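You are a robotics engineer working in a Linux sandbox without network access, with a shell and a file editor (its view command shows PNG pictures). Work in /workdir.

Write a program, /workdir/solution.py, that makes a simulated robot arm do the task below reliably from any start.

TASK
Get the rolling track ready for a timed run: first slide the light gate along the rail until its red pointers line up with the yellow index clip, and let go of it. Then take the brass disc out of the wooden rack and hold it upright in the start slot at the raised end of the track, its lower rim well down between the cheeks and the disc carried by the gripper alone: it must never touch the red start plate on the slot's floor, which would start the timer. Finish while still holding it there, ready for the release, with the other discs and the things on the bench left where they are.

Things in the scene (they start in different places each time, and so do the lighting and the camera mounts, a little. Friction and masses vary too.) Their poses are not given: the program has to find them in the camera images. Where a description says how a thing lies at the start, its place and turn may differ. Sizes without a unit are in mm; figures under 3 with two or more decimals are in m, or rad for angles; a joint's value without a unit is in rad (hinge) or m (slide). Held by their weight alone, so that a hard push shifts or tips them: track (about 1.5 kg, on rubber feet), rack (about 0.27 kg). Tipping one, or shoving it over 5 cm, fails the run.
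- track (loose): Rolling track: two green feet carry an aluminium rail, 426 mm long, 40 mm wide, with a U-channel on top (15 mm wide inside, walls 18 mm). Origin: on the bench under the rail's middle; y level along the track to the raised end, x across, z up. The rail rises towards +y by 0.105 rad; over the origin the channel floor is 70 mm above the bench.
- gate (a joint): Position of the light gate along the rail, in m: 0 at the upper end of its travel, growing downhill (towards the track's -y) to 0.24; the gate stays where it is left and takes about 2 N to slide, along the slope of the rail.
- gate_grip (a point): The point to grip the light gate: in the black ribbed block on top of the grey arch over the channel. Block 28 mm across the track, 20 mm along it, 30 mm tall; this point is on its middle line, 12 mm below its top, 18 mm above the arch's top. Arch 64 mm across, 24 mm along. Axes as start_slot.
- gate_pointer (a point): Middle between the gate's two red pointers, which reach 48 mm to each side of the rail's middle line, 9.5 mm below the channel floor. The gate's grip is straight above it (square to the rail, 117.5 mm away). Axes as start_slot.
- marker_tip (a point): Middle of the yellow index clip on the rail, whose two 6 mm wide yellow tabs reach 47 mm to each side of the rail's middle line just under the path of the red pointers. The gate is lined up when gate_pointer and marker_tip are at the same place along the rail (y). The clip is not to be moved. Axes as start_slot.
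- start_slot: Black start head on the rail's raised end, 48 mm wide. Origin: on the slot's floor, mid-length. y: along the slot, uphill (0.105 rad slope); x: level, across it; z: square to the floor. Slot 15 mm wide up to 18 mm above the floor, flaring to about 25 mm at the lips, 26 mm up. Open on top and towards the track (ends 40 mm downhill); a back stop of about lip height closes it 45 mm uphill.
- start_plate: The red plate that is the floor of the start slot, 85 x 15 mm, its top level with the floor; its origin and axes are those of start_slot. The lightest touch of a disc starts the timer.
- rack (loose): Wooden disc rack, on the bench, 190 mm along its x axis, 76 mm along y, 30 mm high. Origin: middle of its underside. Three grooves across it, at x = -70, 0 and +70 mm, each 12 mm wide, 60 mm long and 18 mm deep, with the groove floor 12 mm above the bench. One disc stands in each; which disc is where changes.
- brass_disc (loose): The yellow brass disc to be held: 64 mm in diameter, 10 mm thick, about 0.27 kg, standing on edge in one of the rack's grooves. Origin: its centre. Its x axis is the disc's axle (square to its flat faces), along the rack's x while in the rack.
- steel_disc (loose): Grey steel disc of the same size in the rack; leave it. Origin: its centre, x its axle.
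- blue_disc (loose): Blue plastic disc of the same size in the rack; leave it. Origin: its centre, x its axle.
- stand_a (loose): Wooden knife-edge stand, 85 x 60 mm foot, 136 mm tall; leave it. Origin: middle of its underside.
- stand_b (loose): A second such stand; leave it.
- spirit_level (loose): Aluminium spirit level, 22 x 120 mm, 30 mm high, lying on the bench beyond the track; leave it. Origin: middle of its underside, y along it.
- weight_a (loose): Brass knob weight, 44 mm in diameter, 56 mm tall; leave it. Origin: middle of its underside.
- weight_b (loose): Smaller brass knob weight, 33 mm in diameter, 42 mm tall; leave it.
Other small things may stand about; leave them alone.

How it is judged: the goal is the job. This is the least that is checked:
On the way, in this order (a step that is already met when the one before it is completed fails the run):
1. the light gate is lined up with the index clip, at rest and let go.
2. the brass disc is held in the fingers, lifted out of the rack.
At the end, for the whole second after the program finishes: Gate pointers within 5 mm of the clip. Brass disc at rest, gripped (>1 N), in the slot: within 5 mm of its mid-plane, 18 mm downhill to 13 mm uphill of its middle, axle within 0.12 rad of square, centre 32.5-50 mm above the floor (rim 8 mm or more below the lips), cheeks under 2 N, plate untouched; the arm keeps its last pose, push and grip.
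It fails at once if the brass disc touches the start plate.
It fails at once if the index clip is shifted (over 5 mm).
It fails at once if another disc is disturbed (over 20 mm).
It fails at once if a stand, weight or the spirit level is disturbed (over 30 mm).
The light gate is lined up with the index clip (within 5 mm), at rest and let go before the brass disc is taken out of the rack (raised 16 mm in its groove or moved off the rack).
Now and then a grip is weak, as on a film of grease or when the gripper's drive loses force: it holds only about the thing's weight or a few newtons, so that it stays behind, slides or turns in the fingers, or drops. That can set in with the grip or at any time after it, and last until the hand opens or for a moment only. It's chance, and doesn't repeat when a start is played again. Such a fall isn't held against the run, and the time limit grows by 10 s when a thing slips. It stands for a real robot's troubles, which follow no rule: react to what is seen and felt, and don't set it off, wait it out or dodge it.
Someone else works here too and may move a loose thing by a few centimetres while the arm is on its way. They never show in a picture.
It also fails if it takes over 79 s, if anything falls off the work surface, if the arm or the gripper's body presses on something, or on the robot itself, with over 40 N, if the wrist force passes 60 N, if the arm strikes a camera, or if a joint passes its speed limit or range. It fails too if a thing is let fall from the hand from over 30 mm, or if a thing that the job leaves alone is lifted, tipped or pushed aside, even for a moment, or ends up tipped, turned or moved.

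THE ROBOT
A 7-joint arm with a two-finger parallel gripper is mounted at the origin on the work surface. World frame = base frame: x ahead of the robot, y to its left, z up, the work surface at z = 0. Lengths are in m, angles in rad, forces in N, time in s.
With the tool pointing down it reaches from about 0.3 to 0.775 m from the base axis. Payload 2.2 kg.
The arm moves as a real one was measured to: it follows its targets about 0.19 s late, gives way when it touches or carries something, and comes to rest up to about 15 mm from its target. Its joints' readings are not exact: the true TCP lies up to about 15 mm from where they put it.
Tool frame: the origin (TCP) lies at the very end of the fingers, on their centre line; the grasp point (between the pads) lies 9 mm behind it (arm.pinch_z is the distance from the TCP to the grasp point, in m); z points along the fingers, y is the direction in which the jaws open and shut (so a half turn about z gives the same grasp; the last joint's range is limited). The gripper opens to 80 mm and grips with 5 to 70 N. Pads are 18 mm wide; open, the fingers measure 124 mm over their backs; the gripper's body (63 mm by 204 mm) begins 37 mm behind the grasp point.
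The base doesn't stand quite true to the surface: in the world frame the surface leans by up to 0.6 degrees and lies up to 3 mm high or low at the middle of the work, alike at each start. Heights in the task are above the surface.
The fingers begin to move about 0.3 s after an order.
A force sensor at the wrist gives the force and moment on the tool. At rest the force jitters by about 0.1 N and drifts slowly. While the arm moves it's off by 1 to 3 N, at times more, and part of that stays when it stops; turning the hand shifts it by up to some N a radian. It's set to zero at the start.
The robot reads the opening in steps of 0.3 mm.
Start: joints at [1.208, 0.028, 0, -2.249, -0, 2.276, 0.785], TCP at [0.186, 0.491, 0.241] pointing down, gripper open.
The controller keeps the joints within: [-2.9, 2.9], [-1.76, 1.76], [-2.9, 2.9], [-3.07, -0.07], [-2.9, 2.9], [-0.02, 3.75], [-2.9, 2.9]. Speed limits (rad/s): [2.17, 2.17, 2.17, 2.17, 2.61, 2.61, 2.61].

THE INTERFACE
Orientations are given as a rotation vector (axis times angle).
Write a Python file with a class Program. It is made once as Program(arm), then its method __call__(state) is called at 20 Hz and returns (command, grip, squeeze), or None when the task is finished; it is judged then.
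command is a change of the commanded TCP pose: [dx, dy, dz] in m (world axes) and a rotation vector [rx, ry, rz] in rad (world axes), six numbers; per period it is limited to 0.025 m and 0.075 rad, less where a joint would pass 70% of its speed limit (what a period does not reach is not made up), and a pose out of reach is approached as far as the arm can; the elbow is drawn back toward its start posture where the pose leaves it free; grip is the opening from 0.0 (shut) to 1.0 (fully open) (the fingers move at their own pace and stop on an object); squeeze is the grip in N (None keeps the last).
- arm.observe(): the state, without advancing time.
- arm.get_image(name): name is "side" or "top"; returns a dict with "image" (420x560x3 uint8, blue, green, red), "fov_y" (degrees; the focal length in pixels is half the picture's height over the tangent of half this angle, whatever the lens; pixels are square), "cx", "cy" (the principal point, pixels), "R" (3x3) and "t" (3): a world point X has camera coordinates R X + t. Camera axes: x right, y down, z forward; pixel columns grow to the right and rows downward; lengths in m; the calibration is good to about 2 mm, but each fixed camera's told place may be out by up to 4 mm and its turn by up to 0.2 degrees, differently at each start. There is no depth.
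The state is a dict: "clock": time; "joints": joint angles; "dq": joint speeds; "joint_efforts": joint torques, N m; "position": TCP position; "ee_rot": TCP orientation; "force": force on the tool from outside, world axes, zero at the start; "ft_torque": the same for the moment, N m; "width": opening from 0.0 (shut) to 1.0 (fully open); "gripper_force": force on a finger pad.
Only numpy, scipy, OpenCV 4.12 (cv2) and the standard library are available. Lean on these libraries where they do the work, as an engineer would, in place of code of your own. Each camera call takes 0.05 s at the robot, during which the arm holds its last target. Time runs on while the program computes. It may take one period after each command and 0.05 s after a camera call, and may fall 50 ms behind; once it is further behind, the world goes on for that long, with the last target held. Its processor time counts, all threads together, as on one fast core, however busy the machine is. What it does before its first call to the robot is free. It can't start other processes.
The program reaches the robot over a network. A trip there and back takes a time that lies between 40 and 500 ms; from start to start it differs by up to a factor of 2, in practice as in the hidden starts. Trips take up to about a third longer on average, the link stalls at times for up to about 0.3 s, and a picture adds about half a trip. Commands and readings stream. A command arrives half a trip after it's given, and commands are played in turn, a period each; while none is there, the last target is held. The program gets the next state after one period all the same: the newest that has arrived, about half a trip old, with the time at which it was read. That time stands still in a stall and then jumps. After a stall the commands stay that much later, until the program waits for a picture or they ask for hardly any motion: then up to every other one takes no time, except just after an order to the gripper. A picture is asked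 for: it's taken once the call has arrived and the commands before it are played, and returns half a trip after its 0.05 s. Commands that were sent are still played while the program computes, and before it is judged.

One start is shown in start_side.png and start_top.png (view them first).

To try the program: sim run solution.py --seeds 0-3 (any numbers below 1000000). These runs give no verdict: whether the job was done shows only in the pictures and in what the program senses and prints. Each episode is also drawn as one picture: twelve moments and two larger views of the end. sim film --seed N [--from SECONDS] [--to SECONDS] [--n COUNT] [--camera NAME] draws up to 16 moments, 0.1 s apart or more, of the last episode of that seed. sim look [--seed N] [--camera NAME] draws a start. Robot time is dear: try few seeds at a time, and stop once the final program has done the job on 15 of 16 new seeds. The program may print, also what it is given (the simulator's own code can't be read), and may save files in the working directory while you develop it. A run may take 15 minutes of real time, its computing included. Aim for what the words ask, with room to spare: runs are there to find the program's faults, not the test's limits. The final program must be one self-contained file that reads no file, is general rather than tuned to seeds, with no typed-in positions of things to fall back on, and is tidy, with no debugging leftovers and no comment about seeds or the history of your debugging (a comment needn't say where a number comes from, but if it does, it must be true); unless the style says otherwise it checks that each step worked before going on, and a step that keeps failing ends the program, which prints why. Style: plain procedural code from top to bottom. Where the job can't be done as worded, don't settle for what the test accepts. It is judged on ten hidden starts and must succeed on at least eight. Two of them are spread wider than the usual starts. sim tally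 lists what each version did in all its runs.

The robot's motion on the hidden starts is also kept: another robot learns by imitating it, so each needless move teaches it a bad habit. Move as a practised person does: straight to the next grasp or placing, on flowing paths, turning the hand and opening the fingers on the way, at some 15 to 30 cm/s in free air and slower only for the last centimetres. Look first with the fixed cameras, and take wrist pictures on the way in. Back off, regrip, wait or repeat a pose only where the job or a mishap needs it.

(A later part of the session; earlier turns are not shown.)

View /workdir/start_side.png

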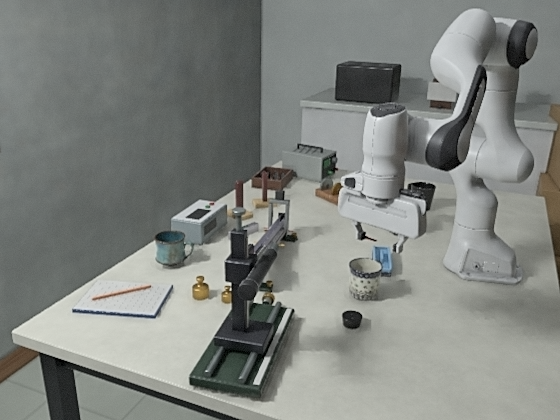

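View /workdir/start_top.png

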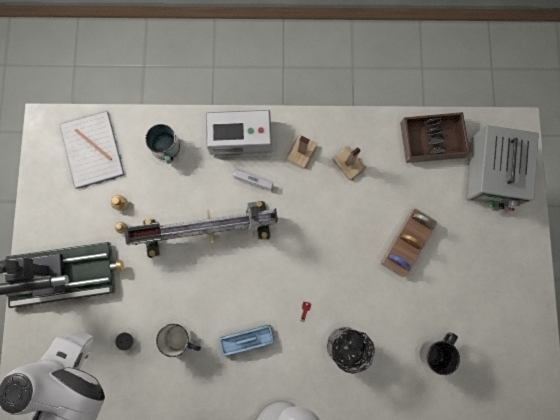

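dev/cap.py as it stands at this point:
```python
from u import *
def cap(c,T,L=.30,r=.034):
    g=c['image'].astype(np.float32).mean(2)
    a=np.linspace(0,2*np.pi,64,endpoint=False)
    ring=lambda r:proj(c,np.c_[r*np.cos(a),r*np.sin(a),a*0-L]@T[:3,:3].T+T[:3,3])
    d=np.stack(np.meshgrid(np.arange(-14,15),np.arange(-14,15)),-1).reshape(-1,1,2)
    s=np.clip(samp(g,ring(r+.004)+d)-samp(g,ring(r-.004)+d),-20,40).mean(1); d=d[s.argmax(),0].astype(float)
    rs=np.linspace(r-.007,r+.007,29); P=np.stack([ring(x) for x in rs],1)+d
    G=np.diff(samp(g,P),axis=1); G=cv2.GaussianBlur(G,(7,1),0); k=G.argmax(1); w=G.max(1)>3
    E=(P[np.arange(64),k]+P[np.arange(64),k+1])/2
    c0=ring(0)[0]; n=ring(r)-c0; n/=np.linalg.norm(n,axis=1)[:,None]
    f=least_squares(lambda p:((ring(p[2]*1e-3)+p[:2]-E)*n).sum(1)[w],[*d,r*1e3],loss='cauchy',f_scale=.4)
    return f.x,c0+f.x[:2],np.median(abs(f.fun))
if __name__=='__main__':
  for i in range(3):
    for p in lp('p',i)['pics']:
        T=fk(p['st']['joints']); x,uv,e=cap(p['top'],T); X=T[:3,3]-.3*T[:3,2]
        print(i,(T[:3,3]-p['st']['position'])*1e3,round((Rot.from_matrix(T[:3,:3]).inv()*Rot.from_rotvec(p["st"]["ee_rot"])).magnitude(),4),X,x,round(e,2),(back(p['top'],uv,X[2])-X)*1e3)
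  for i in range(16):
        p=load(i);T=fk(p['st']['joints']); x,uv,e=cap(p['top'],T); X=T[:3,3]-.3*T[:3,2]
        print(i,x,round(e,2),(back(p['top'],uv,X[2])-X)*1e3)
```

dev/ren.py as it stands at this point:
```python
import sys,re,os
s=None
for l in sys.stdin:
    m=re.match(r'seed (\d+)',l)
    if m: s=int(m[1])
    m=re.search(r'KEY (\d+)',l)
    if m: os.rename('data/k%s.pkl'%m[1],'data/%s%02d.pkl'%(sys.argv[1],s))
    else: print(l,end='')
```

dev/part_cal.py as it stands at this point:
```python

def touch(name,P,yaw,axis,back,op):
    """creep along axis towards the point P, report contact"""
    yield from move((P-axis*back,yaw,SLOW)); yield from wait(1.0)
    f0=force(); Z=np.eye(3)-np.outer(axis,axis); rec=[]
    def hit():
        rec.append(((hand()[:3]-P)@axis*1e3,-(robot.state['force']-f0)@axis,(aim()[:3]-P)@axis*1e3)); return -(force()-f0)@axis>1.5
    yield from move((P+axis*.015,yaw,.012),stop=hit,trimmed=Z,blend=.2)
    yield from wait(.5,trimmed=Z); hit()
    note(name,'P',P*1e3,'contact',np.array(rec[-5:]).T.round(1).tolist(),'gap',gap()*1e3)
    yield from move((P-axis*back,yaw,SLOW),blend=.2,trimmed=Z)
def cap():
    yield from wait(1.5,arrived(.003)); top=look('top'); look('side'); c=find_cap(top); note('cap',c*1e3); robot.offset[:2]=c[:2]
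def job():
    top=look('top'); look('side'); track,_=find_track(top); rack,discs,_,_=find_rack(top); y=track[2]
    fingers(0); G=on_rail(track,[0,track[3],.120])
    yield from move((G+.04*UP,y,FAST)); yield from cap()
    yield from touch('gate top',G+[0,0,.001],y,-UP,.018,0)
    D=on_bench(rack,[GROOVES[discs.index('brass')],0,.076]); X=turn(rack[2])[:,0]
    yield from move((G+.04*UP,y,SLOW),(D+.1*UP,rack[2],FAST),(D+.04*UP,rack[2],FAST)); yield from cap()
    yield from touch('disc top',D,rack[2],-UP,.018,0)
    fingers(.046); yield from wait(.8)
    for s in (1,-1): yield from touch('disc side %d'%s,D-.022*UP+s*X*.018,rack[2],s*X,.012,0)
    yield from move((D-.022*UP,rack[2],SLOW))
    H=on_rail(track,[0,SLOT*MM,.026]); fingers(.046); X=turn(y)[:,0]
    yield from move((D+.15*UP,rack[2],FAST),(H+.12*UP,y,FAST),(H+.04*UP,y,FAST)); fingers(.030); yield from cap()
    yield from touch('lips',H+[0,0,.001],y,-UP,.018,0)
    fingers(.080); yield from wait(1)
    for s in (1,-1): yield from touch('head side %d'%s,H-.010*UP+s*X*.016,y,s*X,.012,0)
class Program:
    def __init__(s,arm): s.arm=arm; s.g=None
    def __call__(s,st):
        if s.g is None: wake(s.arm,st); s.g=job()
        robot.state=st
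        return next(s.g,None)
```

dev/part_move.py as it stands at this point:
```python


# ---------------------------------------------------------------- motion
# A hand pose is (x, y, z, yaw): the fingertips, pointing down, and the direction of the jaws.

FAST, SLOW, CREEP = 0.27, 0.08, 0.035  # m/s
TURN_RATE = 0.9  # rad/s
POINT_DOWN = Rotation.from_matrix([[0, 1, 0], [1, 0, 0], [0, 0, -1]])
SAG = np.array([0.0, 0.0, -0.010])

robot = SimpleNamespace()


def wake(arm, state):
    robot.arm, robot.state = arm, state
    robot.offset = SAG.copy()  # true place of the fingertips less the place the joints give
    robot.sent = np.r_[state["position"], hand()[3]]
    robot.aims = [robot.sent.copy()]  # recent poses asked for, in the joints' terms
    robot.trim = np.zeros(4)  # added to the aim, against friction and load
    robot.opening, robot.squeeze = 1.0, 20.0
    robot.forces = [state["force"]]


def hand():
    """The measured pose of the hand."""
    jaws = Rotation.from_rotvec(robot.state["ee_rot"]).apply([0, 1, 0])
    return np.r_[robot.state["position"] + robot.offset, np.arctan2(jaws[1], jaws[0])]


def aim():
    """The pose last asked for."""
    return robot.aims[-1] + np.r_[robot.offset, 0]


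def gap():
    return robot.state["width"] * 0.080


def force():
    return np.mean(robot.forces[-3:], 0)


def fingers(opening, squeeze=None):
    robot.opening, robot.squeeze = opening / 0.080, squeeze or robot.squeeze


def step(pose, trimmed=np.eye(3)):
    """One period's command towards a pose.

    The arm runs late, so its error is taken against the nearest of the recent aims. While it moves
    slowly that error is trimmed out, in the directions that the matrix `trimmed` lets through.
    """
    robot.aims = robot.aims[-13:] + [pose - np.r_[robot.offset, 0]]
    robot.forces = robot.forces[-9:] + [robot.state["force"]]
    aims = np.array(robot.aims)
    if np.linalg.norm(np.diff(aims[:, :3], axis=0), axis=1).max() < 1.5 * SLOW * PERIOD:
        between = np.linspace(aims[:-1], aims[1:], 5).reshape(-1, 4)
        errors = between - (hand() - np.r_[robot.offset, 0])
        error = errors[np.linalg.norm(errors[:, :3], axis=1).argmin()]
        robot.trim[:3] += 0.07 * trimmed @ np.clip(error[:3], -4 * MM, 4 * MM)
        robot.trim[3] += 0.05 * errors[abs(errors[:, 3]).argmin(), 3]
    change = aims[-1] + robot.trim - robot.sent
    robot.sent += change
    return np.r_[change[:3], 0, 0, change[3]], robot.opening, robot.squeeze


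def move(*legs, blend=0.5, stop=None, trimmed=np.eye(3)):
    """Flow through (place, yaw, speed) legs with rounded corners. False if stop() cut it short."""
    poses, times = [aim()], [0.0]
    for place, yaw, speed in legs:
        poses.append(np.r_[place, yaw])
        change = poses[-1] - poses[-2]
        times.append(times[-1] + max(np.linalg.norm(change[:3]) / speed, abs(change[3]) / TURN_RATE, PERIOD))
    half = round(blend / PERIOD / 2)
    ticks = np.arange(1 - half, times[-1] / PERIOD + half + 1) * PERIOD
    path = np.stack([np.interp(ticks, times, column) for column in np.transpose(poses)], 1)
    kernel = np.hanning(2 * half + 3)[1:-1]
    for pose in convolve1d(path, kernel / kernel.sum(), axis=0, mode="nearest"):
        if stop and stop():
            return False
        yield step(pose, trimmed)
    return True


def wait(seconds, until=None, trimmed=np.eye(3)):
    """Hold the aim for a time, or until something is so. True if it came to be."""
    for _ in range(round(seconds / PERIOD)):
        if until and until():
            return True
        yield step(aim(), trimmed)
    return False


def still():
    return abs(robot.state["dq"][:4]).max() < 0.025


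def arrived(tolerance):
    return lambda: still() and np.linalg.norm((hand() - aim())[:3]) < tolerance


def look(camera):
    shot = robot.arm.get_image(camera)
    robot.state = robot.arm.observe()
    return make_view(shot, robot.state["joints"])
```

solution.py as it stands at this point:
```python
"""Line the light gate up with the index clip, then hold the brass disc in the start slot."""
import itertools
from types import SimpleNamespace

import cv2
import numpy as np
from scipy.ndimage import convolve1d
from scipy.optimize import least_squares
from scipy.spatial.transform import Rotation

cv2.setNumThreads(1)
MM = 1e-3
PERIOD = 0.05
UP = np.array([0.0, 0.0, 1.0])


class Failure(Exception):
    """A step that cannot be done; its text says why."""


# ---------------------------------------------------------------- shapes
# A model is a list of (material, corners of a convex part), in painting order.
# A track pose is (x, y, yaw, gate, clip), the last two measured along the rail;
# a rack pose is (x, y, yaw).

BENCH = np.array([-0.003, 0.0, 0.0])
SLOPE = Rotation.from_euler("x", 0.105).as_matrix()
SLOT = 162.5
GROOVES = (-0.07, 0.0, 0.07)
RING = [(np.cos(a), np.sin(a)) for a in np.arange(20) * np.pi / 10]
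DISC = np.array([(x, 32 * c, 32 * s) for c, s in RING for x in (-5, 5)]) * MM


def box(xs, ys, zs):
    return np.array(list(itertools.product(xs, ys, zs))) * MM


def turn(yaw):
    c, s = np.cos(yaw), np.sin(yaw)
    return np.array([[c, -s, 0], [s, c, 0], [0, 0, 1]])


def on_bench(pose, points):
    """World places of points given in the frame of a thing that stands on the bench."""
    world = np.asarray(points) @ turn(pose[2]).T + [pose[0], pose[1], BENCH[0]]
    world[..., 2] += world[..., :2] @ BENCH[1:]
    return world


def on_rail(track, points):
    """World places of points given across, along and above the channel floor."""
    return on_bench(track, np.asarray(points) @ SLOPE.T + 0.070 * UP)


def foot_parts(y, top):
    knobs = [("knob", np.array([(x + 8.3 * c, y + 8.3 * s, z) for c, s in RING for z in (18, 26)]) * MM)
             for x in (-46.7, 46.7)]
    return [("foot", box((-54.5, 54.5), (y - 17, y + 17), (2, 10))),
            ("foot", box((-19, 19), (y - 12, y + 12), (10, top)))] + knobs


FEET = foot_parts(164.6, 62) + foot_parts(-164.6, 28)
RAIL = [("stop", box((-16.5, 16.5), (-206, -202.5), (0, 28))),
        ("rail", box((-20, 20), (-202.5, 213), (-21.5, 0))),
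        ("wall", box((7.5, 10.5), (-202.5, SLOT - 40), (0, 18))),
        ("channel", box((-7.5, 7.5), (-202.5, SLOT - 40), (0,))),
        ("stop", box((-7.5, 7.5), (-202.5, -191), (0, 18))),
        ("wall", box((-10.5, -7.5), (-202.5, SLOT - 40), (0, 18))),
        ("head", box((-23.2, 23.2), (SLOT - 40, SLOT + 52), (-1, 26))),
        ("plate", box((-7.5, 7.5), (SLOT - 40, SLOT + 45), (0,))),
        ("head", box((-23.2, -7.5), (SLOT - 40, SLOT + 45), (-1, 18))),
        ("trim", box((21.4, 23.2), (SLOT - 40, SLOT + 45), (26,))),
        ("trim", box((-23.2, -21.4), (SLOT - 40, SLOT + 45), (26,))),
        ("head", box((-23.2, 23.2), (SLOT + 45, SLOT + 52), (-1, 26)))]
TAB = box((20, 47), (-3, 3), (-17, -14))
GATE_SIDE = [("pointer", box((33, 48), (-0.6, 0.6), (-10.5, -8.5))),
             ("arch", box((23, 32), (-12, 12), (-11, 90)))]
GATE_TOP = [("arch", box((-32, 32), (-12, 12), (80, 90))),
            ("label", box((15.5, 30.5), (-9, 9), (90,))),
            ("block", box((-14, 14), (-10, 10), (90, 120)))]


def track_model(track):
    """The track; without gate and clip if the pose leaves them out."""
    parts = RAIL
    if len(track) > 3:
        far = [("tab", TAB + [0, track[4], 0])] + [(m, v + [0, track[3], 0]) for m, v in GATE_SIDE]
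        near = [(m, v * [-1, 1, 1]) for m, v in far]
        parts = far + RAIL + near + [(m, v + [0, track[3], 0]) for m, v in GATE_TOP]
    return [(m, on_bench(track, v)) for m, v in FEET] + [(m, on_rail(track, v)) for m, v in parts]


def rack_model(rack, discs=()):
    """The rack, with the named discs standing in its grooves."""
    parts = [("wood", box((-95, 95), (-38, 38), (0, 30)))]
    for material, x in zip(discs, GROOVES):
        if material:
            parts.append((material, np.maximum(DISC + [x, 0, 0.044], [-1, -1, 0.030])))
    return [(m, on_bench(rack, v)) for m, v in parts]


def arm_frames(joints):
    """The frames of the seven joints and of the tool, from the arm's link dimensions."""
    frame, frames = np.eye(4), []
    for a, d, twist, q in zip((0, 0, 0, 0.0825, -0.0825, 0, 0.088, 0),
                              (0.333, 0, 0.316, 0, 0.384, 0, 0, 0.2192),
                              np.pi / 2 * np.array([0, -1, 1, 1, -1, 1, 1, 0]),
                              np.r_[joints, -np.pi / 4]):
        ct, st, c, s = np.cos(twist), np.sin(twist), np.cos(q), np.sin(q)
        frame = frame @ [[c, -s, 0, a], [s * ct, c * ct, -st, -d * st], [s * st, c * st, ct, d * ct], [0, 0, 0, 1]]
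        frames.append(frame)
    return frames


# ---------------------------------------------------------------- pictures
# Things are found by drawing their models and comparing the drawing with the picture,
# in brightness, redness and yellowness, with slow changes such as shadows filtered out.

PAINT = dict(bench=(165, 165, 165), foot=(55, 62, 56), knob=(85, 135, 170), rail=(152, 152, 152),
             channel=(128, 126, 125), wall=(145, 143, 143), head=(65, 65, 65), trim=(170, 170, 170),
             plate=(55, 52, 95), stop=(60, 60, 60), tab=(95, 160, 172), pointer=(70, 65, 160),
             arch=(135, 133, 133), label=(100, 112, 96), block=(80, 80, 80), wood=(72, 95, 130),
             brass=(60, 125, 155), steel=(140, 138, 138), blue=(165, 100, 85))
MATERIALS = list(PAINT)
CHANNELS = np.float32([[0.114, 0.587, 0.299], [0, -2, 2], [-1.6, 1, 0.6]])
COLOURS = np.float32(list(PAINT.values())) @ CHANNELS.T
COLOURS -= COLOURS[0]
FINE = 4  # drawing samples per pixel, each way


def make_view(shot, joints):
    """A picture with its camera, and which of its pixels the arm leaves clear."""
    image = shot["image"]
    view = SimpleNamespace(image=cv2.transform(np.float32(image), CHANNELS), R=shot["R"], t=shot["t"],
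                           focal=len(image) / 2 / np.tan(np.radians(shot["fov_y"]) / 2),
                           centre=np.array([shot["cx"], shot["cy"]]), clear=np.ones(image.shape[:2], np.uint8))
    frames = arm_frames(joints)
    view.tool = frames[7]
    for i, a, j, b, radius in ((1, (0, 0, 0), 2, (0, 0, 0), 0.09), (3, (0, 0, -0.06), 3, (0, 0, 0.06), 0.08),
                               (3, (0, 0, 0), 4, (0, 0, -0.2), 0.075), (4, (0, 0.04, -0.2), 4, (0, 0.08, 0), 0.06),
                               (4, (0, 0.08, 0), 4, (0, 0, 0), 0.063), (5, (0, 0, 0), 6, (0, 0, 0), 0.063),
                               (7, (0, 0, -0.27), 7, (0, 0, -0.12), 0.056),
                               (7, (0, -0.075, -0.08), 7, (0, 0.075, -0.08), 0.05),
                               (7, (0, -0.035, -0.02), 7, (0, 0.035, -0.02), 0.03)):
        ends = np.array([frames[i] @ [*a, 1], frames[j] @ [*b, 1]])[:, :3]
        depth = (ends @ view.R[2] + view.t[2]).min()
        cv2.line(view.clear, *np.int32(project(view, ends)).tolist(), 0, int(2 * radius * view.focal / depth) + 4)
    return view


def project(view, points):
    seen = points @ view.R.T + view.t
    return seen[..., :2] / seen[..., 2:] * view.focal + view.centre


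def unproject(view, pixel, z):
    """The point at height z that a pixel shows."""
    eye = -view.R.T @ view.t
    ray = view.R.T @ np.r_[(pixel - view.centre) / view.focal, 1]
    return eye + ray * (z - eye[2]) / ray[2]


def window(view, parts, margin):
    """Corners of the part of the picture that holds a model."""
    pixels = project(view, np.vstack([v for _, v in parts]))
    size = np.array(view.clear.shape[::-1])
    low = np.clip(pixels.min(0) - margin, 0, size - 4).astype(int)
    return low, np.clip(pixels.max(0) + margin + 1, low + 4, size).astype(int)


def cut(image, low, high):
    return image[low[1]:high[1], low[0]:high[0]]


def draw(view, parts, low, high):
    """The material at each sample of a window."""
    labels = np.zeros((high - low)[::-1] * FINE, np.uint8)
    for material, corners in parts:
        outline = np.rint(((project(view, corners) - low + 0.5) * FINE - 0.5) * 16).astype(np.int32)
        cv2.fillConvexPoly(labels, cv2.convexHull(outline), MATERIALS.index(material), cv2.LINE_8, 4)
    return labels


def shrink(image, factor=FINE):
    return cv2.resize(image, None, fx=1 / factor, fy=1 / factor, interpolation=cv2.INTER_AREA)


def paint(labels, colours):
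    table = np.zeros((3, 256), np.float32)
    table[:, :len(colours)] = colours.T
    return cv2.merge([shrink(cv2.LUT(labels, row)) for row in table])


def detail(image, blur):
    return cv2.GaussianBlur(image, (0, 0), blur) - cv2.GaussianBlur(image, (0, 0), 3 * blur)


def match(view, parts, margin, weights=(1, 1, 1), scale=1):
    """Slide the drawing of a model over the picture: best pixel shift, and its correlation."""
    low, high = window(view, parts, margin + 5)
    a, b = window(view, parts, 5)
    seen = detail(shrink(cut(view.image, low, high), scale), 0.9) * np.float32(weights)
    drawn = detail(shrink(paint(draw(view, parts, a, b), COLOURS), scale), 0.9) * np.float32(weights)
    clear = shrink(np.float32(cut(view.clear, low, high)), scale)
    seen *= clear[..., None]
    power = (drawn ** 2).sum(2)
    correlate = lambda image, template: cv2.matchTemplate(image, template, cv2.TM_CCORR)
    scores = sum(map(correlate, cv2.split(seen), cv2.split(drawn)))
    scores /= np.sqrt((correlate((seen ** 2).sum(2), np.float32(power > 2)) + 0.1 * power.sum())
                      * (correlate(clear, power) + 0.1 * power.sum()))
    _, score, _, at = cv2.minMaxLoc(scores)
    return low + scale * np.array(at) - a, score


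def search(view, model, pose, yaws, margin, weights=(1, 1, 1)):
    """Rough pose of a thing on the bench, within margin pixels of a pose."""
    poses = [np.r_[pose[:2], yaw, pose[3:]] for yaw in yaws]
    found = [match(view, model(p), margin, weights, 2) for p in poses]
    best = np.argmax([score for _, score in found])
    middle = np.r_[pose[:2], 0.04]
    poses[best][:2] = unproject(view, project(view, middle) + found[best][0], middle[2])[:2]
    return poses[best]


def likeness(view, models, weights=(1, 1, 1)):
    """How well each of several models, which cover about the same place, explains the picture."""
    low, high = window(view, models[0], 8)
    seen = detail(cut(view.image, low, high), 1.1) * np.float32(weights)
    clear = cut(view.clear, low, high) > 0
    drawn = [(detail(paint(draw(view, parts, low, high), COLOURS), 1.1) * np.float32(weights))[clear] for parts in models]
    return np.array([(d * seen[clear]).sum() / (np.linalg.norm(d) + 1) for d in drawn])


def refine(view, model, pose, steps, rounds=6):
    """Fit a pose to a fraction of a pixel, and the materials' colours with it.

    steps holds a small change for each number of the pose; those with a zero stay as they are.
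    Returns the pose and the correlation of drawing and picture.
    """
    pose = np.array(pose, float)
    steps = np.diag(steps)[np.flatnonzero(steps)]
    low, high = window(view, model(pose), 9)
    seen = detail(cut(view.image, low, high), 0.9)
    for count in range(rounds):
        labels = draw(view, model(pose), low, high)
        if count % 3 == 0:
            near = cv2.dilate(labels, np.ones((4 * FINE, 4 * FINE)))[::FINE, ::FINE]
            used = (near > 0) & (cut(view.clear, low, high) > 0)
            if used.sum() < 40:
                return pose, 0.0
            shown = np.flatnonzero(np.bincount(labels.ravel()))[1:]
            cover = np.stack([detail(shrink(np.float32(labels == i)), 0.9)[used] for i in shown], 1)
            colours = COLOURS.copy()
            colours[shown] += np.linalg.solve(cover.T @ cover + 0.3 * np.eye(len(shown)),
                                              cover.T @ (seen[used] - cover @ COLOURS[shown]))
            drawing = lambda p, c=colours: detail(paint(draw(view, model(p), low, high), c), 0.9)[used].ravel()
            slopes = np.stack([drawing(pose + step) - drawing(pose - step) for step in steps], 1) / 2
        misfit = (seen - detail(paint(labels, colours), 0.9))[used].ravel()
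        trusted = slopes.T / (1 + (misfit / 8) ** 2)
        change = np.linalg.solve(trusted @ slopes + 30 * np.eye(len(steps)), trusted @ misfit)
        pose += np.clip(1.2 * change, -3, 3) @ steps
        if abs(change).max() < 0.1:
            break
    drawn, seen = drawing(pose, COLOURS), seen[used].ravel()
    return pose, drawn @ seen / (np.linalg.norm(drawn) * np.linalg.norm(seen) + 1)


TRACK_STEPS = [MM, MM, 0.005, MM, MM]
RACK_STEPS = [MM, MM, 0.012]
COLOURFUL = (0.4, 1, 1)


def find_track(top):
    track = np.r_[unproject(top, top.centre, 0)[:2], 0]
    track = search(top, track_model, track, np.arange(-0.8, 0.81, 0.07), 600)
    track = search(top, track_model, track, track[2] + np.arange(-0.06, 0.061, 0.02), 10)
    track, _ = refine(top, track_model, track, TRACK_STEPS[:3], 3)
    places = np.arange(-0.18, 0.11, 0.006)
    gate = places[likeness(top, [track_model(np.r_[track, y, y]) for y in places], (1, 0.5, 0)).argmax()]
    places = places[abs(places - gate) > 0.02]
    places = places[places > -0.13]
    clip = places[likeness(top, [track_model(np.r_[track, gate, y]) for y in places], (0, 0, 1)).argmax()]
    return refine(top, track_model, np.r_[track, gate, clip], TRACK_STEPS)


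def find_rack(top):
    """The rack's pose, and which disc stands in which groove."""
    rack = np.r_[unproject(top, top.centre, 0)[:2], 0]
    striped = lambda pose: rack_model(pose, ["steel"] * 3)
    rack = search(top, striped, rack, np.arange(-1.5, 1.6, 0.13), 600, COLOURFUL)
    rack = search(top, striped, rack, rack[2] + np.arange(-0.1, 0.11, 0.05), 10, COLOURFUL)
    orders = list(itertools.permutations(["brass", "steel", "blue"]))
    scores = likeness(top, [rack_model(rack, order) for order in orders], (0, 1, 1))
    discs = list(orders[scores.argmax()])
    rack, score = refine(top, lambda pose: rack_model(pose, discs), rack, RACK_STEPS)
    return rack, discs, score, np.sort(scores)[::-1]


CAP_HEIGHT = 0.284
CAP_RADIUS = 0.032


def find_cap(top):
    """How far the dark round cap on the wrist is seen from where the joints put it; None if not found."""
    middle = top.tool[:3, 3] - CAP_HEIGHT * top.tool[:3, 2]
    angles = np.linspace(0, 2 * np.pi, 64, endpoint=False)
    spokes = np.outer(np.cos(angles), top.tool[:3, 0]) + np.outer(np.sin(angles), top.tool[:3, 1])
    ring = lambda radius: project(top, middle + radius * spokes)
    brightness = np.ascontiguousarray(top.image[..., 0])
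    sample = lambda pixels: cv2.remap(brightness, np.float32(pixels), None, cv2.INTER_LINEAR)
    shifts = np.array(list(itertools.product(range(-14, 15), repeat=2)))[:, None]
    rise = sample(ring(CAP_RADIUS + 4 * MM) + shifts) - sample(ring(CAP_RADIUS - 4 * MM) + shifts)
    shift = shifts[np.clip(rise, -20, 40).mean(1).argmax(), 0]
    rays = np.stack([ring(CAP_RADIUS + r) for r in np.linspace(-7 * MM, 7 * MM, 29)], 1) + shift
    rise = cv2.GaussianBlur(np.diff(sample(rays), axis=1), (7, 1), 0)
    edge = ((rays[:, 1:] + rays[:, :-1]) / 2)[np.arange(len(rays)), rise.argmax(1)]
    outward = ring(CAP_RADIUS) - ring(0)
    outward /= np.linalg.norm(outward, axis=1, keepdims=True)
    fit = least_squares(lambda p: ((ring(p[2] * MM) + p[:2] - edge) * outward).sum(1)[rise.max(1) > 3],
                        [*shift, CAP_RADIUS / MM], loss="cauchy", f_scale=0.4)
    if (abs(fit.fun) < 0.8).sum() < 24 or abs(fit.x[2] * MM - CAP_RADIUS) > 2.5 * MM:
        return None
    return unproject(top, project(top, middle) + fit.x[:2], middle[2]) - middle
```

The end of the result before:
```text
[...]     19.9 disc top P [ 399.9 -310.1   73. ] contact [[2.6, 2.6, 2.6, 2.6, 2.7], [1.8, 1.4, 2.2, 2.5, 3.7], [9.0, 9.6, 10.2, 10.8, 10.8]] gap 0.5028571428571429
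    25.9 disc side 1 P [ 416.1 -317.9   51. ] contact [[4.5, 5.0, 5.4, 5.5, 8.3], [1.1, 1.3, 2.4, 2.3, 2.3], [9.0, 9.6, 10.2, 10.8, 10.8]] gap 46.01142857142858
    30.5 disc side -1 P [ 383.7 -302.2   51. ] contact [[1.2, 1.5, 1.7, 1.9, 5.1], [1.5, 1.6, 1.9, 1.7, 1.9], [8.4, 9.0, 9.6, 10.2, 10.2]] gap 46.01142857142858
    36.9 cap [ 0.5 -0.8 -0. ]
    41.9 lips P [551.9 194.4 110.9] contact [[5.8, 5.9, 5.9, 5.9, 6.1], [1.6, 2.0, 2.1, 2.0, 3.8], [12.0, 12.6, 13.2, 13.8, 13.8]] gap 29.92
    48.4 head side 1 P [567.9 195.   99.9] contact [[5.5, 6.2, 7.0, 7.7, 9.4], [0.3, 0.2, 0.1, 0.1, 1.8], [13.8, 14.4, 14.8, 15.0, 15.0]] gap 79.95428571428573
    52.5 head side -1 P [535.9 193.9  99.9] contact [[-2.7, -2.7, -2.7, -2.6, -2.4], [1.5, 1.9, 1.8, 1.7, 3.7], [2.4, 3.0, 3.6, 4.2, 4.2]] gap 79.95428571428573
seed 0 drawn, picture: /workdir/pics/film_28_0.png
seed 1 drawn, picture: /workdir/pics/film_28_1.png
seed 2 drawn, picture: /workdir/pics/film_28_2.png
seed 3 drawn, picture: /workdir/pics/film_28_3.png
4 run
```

```bash
cd /workdir; python3 - <<'E'
s=open('dev/part_vis.py').read()
s=s.replace("BENCH = np.array([-0.003, 0.0, 0.0])","BENCH_LEAN = Rotation.from_rotvec([-0.0055, -0.005, 0]).as_matrix()\nBENCH_RISE = -0.0055")
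s=s.replace("""    world = np.asarray(points) @ turn(pose[2]).T + [pose[0], pose[1], BENCH[0]]
    world[..., 2] += world[..., :2] @ BENCH[1:]
    return world
""","""    return (np.asarray(points) @ turn(pose[2]).T + [pose[0], pose[1], BENCH_RISE]) @ BENCH_LEAN.T
""")
s=s.replace("CAP_HEIGHT = 0.284","CAP_HEIGHT = 0.284")
open('dev/part_vis.py','w').write(s)
s=open('dev/part_move.py').read()
s=s.replace("-0.010])","-0.006])")
open('dev/part_move.py','w').write(s)
s=open('dev/part_cal.py').read()
a=s.index("    fingers(0); G"); b=s.index("class Program")
s=s[:a]+"""    fingers(.05); G=on_rail(track,[0,track[3],.120]); X=turn(y)[:,0]
    yield from move((G+.04*UP,y,FAST)); yield from cap()
    yield from move((G-.018*UP,y,SLOW))
    for s in (1,-1): yield from touch('gate side %d'%s,G-.018*UP+s*X*.011,y,s*X,.009,0)
    H=on_rail(track,[0,SLOT*MM,.026]); fingers(.08)
    yield from move((G+.04*UP,y,SLOW),(H+.1*UP,y,FAST),(H+.04*UP,y,FAST)); yield from cap()
    yield from move((H-.020*UP,y,SLOW))
    for s in (1,-1): yield from touch('head side %d'%s,H-.020*UP+s*X*.016,y,s*X,.012,0)
"""+s[b:]
s=s.replace("P+axis*.015,yaw,.012","P+axis*.018,yaw,.009")
open('dev/part_cal.py','w').write(s)
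E
cat dev/part_{vis,move,cal,log}.py > dev/cal.py; sim run dev/cal.py --seeds 4-7 | python3 dev/ren.py c
```

```text
seed 4: ran (32.62 s, 0.53 s of it while the program computed)
  peaks (forces smoothed over 0.04 s; joint_speed as a share of its limit): {'wrist_N': 3.91, 'joint_speed': 0.3}
  printed:
    5.9 cap [-3.5  0.1  0. ]
    11.7 gate side 1 P [522.1 -68.8 154.4] contact [[4.9, 5.3, 5.3, 5.3, 5.3], [0.2, 2.7, 3.2, 3.4, 3.9], [11.7, 12.1, 12.6, 13.0, 13.0]] gap 50.034285714285716
    15.4 gate side -1 P [500.4 -65.  154.4] contact [[-4.9, -4.9, -4.8, -4.8, -4.7], [1.2, 1.6, 2.0, 2.1, 3.3], [-0.9, -0.5, 0.0, 0.4, 0.4]] gap 50.034285714285716
    20.3 cap [-3.  -0.8 -0. ]
    26.3 head side 1 P [580.3 233.6  88.9] contact [[7.2, 7.2, 7.2, 7.2, 7.3], [2.3, 1.6, 1.8, 1.8, 2.7], [9.2, 9.6, 10.1, 10.5, 10.5]] gap 79.95428571428573
    30.5 head side -1 P [548.7 239.1  88.9] contact [[-6.7, -6.7, -6.7, -6.7, -6.6], [1.4, 1.9, 2.0, 2.1, 3.1], [-0.3, 0.1, 0.6, 1.0, 1.0]] gap 79.95428571428573
seed 5: ran (31.63 s, 0.44 s of it while the program computed)
  peaks (forces smoothed over 0.04 s; joint_speed as a share of its limit): {'wrist_N': 3.63, 'joint_speed': 0.3}
  printed:
    5.1 cap [-1.   1.2  0. ]
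    11.1 gate side 1 P [555.8 119.8 156.6] contact [[6.2, 6.4, 6.4, 6.4, 6.4], [1.2, 2.6, 2.6, 2.7, 3.0], [12.2, 12.6, 13.1, 13.5, 13.5]] gap 50.034285714285716
    14.6 gate side -1 P [533.9 121.8 156.6] contact [[-6.0, -6.0, -6.0, -6.0, -5.9], [1.3, 1.8, 1.5, 2.0, 2.7], [-3.2, -2.7, -2.3, -1.8, -1.8]] gap 50.034285714285716
    19.3 cap [-0.   0.9  0. ]
    25.5 head side 1 P [586.4 396.8  88.1] contact [[8.3, 8.3, 8.3, 8.3, 8.4], [1.3, 1.6, 1.9, 2.3, 3.2], [11.4, 11.9, 12.3, 12.8, 12.8]] gap 79.95428571428573
    29.6 head side -1 P [554.5 399.7  88.1] contact [[-7.8, -7.9, -7.8, -7.8, -7.7], [1.7, 1.5, 1.9, 2.2, 3.0], [-1.7, -1.2, -0.8, -0.3, -0.3]] gap 79.95428571428573
seed 6: ran (32.34 s, 0.5 s of it while the program computed)
  peaks (forces smoothed over 0.04 s; joint_speed as a share of its limit): {'wrist_N': 4.12, 'joint_speed': 0.28}
  printed:
    5.6 cap [-1.8  0.7  0. ]
    11.2 gate side 1 P [603.3  58.1 158.3] contact [[5.6, 5.8, 5.8, 5.8, 5.8], [0.7, 3.3, 3.0, 3.2, 3.7], [9.0, 9.5, 9.9, 10.3, 10.3]] gap 50.034285714285716
    15.1 gate side -1 P [581.3  59.2 158.3] contact [[-5.3, -5.2, -5.2, -5.2, -5.1], [1.5, 1.7, 2.1, 2.0, 3.6], [1.4, 1.8, 2.3, 2.7, 2.7]] gap 50.034285714285716
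    19.9 cap [-2.5  0.2 -0. ]
    26.1 head side 1 P [621.9 325.3  88.6] contact [[7.7, 7.7, 7.7, 7.7, 7.8], [1.3, 1.6, 1.9, 2.1, 3.4], [11.4, 11.8, 12.3, 12.8, 12.8]] gap 79.95428571428573
    30.2 head side -1 P [589.9 326.9  88.6] contact [[-7.2, -7.2, -7.2, -7.2, -7.1], [2.1, 1.4, 1.7, 1.8, 3.3], [-1.7, -1.2, -0.8, -0.3, -0.3]] gap 79.95428571428573
seed 7: ran (32.31 s, 0.47 s of it while the program computed)
  peaks (forces smoothed over 0.04 s; joint_speed as a share of its limit): {'wrist_N': 4.21, 'joint_speed': 0.32}
  printed:
    5.1 cap [-2.8 -0.4  0. ]
    11.0 gate side 1 P [530.7 141.5 157.1] contact [[4.7, 4.9, 4.9, 4.9, 5.0], [0.4, 2.8, 2.9, 2.8, 3.4], [12.6, 13.0, 13.5, 14.0, 14.0]] gap 50.034285714285716
    14.9 gate side -1 P [508.9 143.8 157.1] contact [[-4.5, -4.5, -4.5, -4.5, -4.3], [1.6, 1.5, 2.1, 2.2, 4.0], [0.9, 1.4, 1.8, 2.3, 2.3]] gap 50.034285714285716
    19.8 cap [-3.7 -1.1 -0. ]
    25.9 head side 1 P [565.3 411.   87.9] contact [[6.9, 7.0, 7.0, 7.0, 7.0], [1.3, 1.7, 1.7, 1.8, 3.0], [10.5, 11.0, 11.4, 11.9, 11.9]] gap 79.95428571428573
    30.1 head side -1 P [533.5 414.5  87.9] contact [[-6.4, -6.4, -6.4, -6.3, -6.2], [1.2, 1.7, 1.8, 1.8, 3.0], [-0.3, 0.1, 0.6, 1.0, 1.0]] gap 79.95428571428573
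seed 4 drawn, picture: /workdir/pics/film_32_4.png
seed 5 drawn, picture: /workdir/pics/film_32_5.png
seed 6 drawn, picture: /workdir/pics/film_32_6.png
seed 7 drawn, picture: /workdir/pics/film_32_7.png
4 run
```

```bash
cd /workdir; python3 - <<'E'
s=open('dev/part_move.py').read()
s=s.replace("""    robot.state = robot.arm.observe()
""","""    robot.state = robot.arm.observe()
    robot.aims = robot.aims[-1:]
""")
open('dev/part_move.py','w').write(s)
E
cat > dev/part_job.py <<'E'


scene = SimpleNamespace()
LEAN = np.array([-0.0047, 0.0055, 0])
NOTHING = np.zeros((3, 3))

def locate_hand(top):
    shift = find_cap(top)
    x, y = top.tool[:2, 3]
    old = aim()
    robot.offset = shift + turn(np.arctan2(y, x)) @ LEAN + SAG
    note('offset',robot.offset*1e3, 'err',(hand()-aim())*1e3)

def job():
    top = look("top"); track, s = find_track(top); rack, discs, sr, _ = find_rack(top)
    scene.track, scene.rack, scene.discs = track, rack, discs
    note('track',track*1e3,s,'rack',rack*1e3,sr,discs)
    robot.offset += [-.005,.003,0]
    yaw = track[2]; X = turn(yaw)[:,0]; Y = on_rail(track,[0,1,0])-on_rail(track,[0,0,0])
    grip = on_rail(track, [0, track[3], 0.101])
    fingers(0.054, 15)
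    yield from move((grip + 0.05*UP, yaw, FAST))
    yield from wait(0.2)
    look("side"); top = look("top"); locate_hand(top)
    t2, s = refine(top, track_model, track, TRACK_STEPS[:3]+[0,0]); note('track moved',(t2-track)*1e3,s)
    r2, s = refine(top, lambda p: rack_model(p, discs), rack, RACK_STEPS); note('rack moved',(r2-rack)*1e3,s)
    yield from move((grip + 0.025*UP, yaw, SLOW), (grip, yaw, SLOW), blend=0.3)
    yield from wait(1.0, arrived(3*MM)); note('at gate',(hand()[:3]-grip)*1e3, force())
    before = force()
    fingers(0)
    yield from wait(2, lambda: gap() < 0.031 and robot.state["gripper_force"] > 5, NOTHING)
    yield from wait(0.1, None, NOTHING)
    note('gripped', gap()*1e3, (hand()[:3]-grip)@X*1e3, force()-before, robot.state["gripper_force"])
    start = hand()[:3]; goal = start + Y*(track[4]-track[3]); along = np.outer(Y,Y)
    yield from move((goal - 0.012*Y, yaw, 0.11), (goal, yaw, CREEP), trimmed=along)
    yield from wait(3, lambda: still() and abs((hand()[:3]-goal)@Y) < 0.8*MM, along)
    note('slid', (hand()[:3]-goal)@Y*1e3, 'lateral', (hand()[:3]-grip)@X*1e3, force()-before)
    touch = (hand()[:3]-grip)@X
    fingers(0.048)
    yield from wait(0.05, None, NOTHING)
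    top = look("top")
    rack, discs, sr, _ = find_rack(top); note('rack', (rack-scene.rack)*1e3, sr)
    yield from wait(2, lambda: gap() > 0.034, NOTHING)
    disc = on_bench(rack, [GROOVES[discs.index("brass")], 0, 0.044]); tip = disc + 0.005*UP
    here = aim()[:3]
    yield from move((here + 0.05*UP - 0.02*Y, yaw, 0.15), (tip + 0.13*UP, rack[2], FAST), (tip + 0.06*UP, rack[2], 0.2))
    yield from wait(0.2)
    look("side"); top = look("top"); locate_hand(top)
    t2, s = refine(top, track_model, np.r_[track[:3], track[4], track[4]], TRACK_STEPS[:4]+[0]); note('track moved',(t2-track)*1e3,'gate err',(t2[3]-t2[4])*1e3,s)
    yield from move((tip + 0.035*UP, rack[2], SLOW), (tip, rack[2], SLOW), blend=0.3)
    yield from wait(1.0, arrived(3*MM)); note('at disc',(hand()[:3]-tip)*1e3, force())
    before = force()
    fingers(0, 50)
    yield from wait(2, lambda: gap() < 0.013 and robot.state["gripper_force"] > 15, NOTHING)
    yield from wait(0.1, None, NOTHING)
    hang = disc - hand()[:3]
    note('gripped', gap()*1e3, hang@turn(rack[2])*1e3, force()-before, robot.state["gripper_force"])
    hang = hang[2]*UP
    rest = on_rail(track, [0, (SLOT-2)*MM, 0.042]) - hang
    over = on_rail(track, [0, track[4], 0.120]) + 0.075*UP
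    way = (rest - tip)*[1,1,0]; way /= np.linalg.norm(way)
    yield from move((tip + 0.03*UP, rack[2], SLOW), (tip + 0.14*UP, rack[2], FAST), (np.r_[(rest-0.25*way)[:2], over[2]], yaw, FAST), (np.r_[rest[:2], over[2]], yaw, FAST), (rest + 0.045*UP, yaw, 0.2))
    yield from wait(0.2)
    look("side"); top = look("top"); locate_hand(top)
    t3, s = refine(top, track_model, t2, TRACK_STEPS[:3]+[0,0]); note('track moved',(t3-t2)*1e3,s,'gap',gap()*1e3, force()-before)
    before = force()
    rest += 0.7*touch*X
    yield from move((rest + 0.025*UP, yaw, CREEP), (rest, yaw, CREEP), blend=0.3)
    yield from wait(2.0, arrived(1.5*MM)); yield from wait(.5); note('in slot',(hand()[:3]-rest)*1e3, force()-before, gap()*1e3)
    look("side")
    # development: feel for the two cheeks
    for sgn in (1,-1):
        f0=force(); rec=[]
        def hit():
            rec.append(((hand()[:3]-rest)@X*1e3,-sgn*(robot.state['force']-f0)@X)); return -sgn*(force()-f0)@X>1.3 and len(rec)>15
        yield from move((rest+sgn*X*.012,yaw,.008),stop=hit,trimmed=np.eye(3)-np.outer(X,X),blend=.2)
        yield from wait(.4,None,NOTHING); hit(); note('cheek',np.array(rec[-4:]).T.round(1).tolist())
        yield from move((rest,yaw,.02),trimmed=NOTHING,blend=.2); yield from wait(.6)

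class Program:
    def __init__(s,arm): s.arm=arm; s.g=None
    def __call__(s,st):
        if s.g is None: wake(s.arm,st); s.g=job()
        robot.state=st
        return next(s.g,None)
E
cat dev/part_{vis,move,job,log}.py > dev/run.py; sim run dev/run.py --seeds 8-11 | python3 dev/ren.py r
```

```text
seed 8: ran (35.07 s, 0.56 s of it while the program computed)
  peaks (forces smoothed over 0.04 s; joint_speed as a share of its limit): {'wrist_N': 5.48, 'joint_speed': 0.33}
  printed:
    0.2 track [ 549.9  196.   111.7 -100.    13. ] 0.71720606 rack [ 484.3 -347.1 -111.3] 0.6450364 ['brass', 'blue', 'steel']
    4.0 offset [-5.1  4.1 -6. ] err [-0.5 -1.1 -0.5 -4. ]
    4.0 track moved [-0.2 -0.  -1.1  0.   0. ] 0.69459206
    4.0 rack moved [-0.1 -0.   3. ] 0.62934214
    5.9 at gate [-0.7  1.1 -0. ] [0.6 0.  0.1]
    6.8 gripped 27.908571428571435 -0.3994688271090181 [-0.6 -0.3  0.5] 14.936542510986328
    10.2 slid -0.7769595787329757 lateral 0.4901925138000935 [-0.4 -2.1 -0.3]
    10.5 rack [-0.4 -0.   7.1] 0.6398813
    14.8 offset [-1.1  5.9 -6. ] err [ -1.3   8.1   0.3 -16.9]
    14.8 track moved [ -0.2  -0.   -0.4 111.7   0. ] gate err -1.2490922773750868 0.6839075
    16.9 at disc [1.2 1.1 2.4] [0.3 0.2 0.1]
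    17.9 gripped 9.554285714285715 [-0.1 -0.2 -5.9] [-0.6  0.4  0.7] 49.53900933265686
    22.9 offset [-5.5  2.  -6. ] err [ 0.3 -7.7 -9.7 15.7]
    22.9 track moved [-0.   0.2  0.   0.   0. ] 0.64867496 gap 9.554285714285715 [ 0.8 -0.5 -3.4]
    26.8 in slot [ 0.2  0.6 -0.7] [-0.5  0.2  1. ] 9.554285714285715
    28.7 cheek [[4.2, 4.3, 4.3, 4.5], [1.2, 1.6, 1.9, 2.8]]
    31.9 cheek [[-0.2, -0.2, -0.3, -0.6], [1.3, 1.6, 2.0, 2.4]]
seed 9: ran (31.54 s, 0.7 s of it while the program computed)
  peaks (forces smoothed over 0.04 s; joint_speed as a share of its limit): {'wrist_N': 7.72, 'joint_speed': 0.33}
  printed:
    0.1 track [ 658.3  135.3  110.3 -149.5  -47.8] 0.63878924 rack [ 555.8 -353.1 -158.5] 0.52430534 ['blue', 'steel', 'brass']
    4.3 offset [ 0.4  7.4 -6. ] err [-1.   0.2 -0.2 -6.5]
    4.3 track moved [ 3.4  0.8 19.8  0.   0. ] 0.61468595
    4.3 rack moved [-0.1  1.5 14.6] 0.59330213
    6.2 at gate [ 0.1 -0.4 -0.2] [-0.1  0.2 -0.3]
    7.1 gripped 27.65714285714286 -0.198384756219913 [-3.1 -0.5  0.3] 15.080553889274597
    10.5 slid -0.7041373677352217 lateral 1.6630570601035704 [-3.7 -3.   2. ]
    10.7 rack [-0.1  1.9  7. ] 0.5358832
    14.4 offset [ 3.8  9.  -6. ] err [ -4.3   7.9   2.7 -23.4]
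    14.4 track moved [  0.6  -0.3   3.  102.5   0. ] gate err 0.7708763729994337 0.66132766
    16.4 at disc [1.3 0.8 2.6] [-0.2 -0.1 -0. ]
    17.3 gripped 9.805714285714288 [-0.7  0.1 -6.4] [-0.7  0.3  0.2] 49.148964285850525
    22.1 offset [-0.5  5.6 -6. ] err [ 0.4 -7.2 -9.1 19.7]
    22.1 track moved [  3.8   0.1 -21.    0.    0. ] 0.61014396 gap 9.805714285714288 [-0.1 -0.2 -3.9]
    24.8 in slot [ 0.8  0.2 -0.4] [0.3 0.2 1.5] 9.805714285714288
    26.2 cheek [[3.1, 3.1, 3.2, 3.4], [1.3, 1.5, 2.3, 3.7]]
    28.6 cheek [[2.9, 2.8, 2.8, 1.8], [1.3, 1.8, 1.6, 2.5]]
seed 10: ran (35.68 s, 0.53 s of it while the program computed)
  peaks (forces smoothed over 0.04 s; joint_speed as a share of its limit): {'wrist_N': 4.81, 'joint_speed': 0.29}
  printed:
    0.2 track [ 541.6  173.1 -144.8 -150.5   18.8] 0.6757895 rack [ 546.5 -443.7 -153.4] 0.65705246 ['brass', 'blue', 'steel']
    4.0 offset [-4.9  5.  -6. ] err [-2.9 -1.2  0.5 -2. ]
    4.0 track moved [0.2 0.6 1.3 0.  0. ] 0.6675987
    4.0 rack moved [-0.5  0.6  7.2] 0.6808511
    6.0 at gate [1.4 0.7 0. ] [-0.3 -0.1  0.1]
    6.9 gripped 27.908571428571435 0.8387326409385265 [-2.  -0.4  1.7] 14.988729357719421
    10.8 slid -0.6358007305817029 lateral 1.5095655145496913 [-0.4 -2.1 -0.4]
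    11.2 rack [-0.5  0.6  3.9] 0.6771482
    15.7 offset [-0.8  7.2 -6. ] err [ -1.4   8.6   0.7 -19.8]
    15.7 track moved [  0.7   0.1   2.4 169.1   0. ] gate err -0.19661388494375195 0.70112497
    17.8 at disc [0.7 1.1 2.8] [-0.2 -0.2 -0.1]
    18.8 gripped 9.554285714285715 [-0.1  0.4 -5.9] [-0.8  0.8  0.8] 49.46181893348694
    24.1 offset [-5.6  1.8 -6. ] err [  0.2  -8.2 -10.1  10.8]
    24.1 track moved [ 0.2  0.2 -0.4  0.   0. ] 0.66164017 gap 9.554285714285715 [ 0.6 -0.1 -3.1]
    27.1 in slot [0.5 0.2 0.4] [-0.4 -0.1  0.7] 9.554285714285715
    29.1 cheek [[4.5, 4.6, 4.6, 4.9], [1.6, 1.9, 2.2, 3.1]]
    32.5 cheek [[0.1, -0.0, -0.1, -0.3], [1.1, 1.8, 1.8, 2.1]]
seed 11: ran (34.28 s, 0.72 s of it while the program computed)
  peaks (forces smoothed over 0.04 s; joint_speed as a share of its limit): {'wrist_N': 6.93, 'joint_speed': 0.3}
  printed:
    0.1 track [ 529.5   62.3 -187.4 -126.8    4.5] 0.695744 rack [ 379.  -408.5 -154.9] 0.620942 ['blue', 'steel', 'brass']
    4.1 offset [-7.8  6.  -6. ] err [-3.  -0.1  0.3 -1.3]
    4.1 track moved [ -2.5   1.1 -14.8   0.    0. ] 0.65589106
    4.1 rack moved [ 0.  -0.2 -0.4] 0.65324396
    6.1 at gate [0.5 0.8 0.7] [ 0.1 -0.3  0.2]
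    6.9 gripped 27.908571428571435 0.4036005580493644 [-2.   0.5  1.5] 14.96090680360794
    10.5 slid -0.7499816588034599 lateral 1.8821383510007412 [-1.6 -1.7  0.6]
    10.8 rack [ 0.2  0.2 -1.4] 0.6389807
    14.6 offset [-2.8  6.4 -6. ] err [  0.9   7.5   0.5 -13.3]
    14.6 track moved [ -0.    0.1   0.2 130.6   0. ] gate err -0.7193538284981046 0.67104137
    16.7 at disc [0.  0.5 2.1] [ 0.1 -0.2  0. ]
    17.6 gripped 9.554285714285715 [ 0.2  0.1 -5.8] [-0.3  0.3  0.2] 49.99794781208038
    22.3 offset [-10.5   4.   -6. ] err [ -0.1  -6.9 -10.8  12.4]
    22.3 track moved [-0.1  0.  -0.2  0.   0. ] 0.65526575 gap 9.554285714285715 [-0.1  0.2 -3.9]
    26.5 in slot [ 1.1  0.8 -1.9] [-0.1 -0.5  1. ] 9.554285714285715
    28.2 cheek [[3.4, 3.4, 3.5, 3.6], [1.5, 1.6, 1.7, 2.2]]
    31.3 cheek [[-1.4, -1.4, -1.4, -1.7], [1.5, 1.3, 1.5, 2.4]]
seed 8 drawn, picture: /workdir/pics/film_36_8.png
seed 9 drawn, picture: /workdir/pics/film_36_9.png
seed 10 drawn, picture: /workdir/pics/film_36_10.png
seed 11 drawn, picture: /workdir/pics/film_36_11.png
4 run
```

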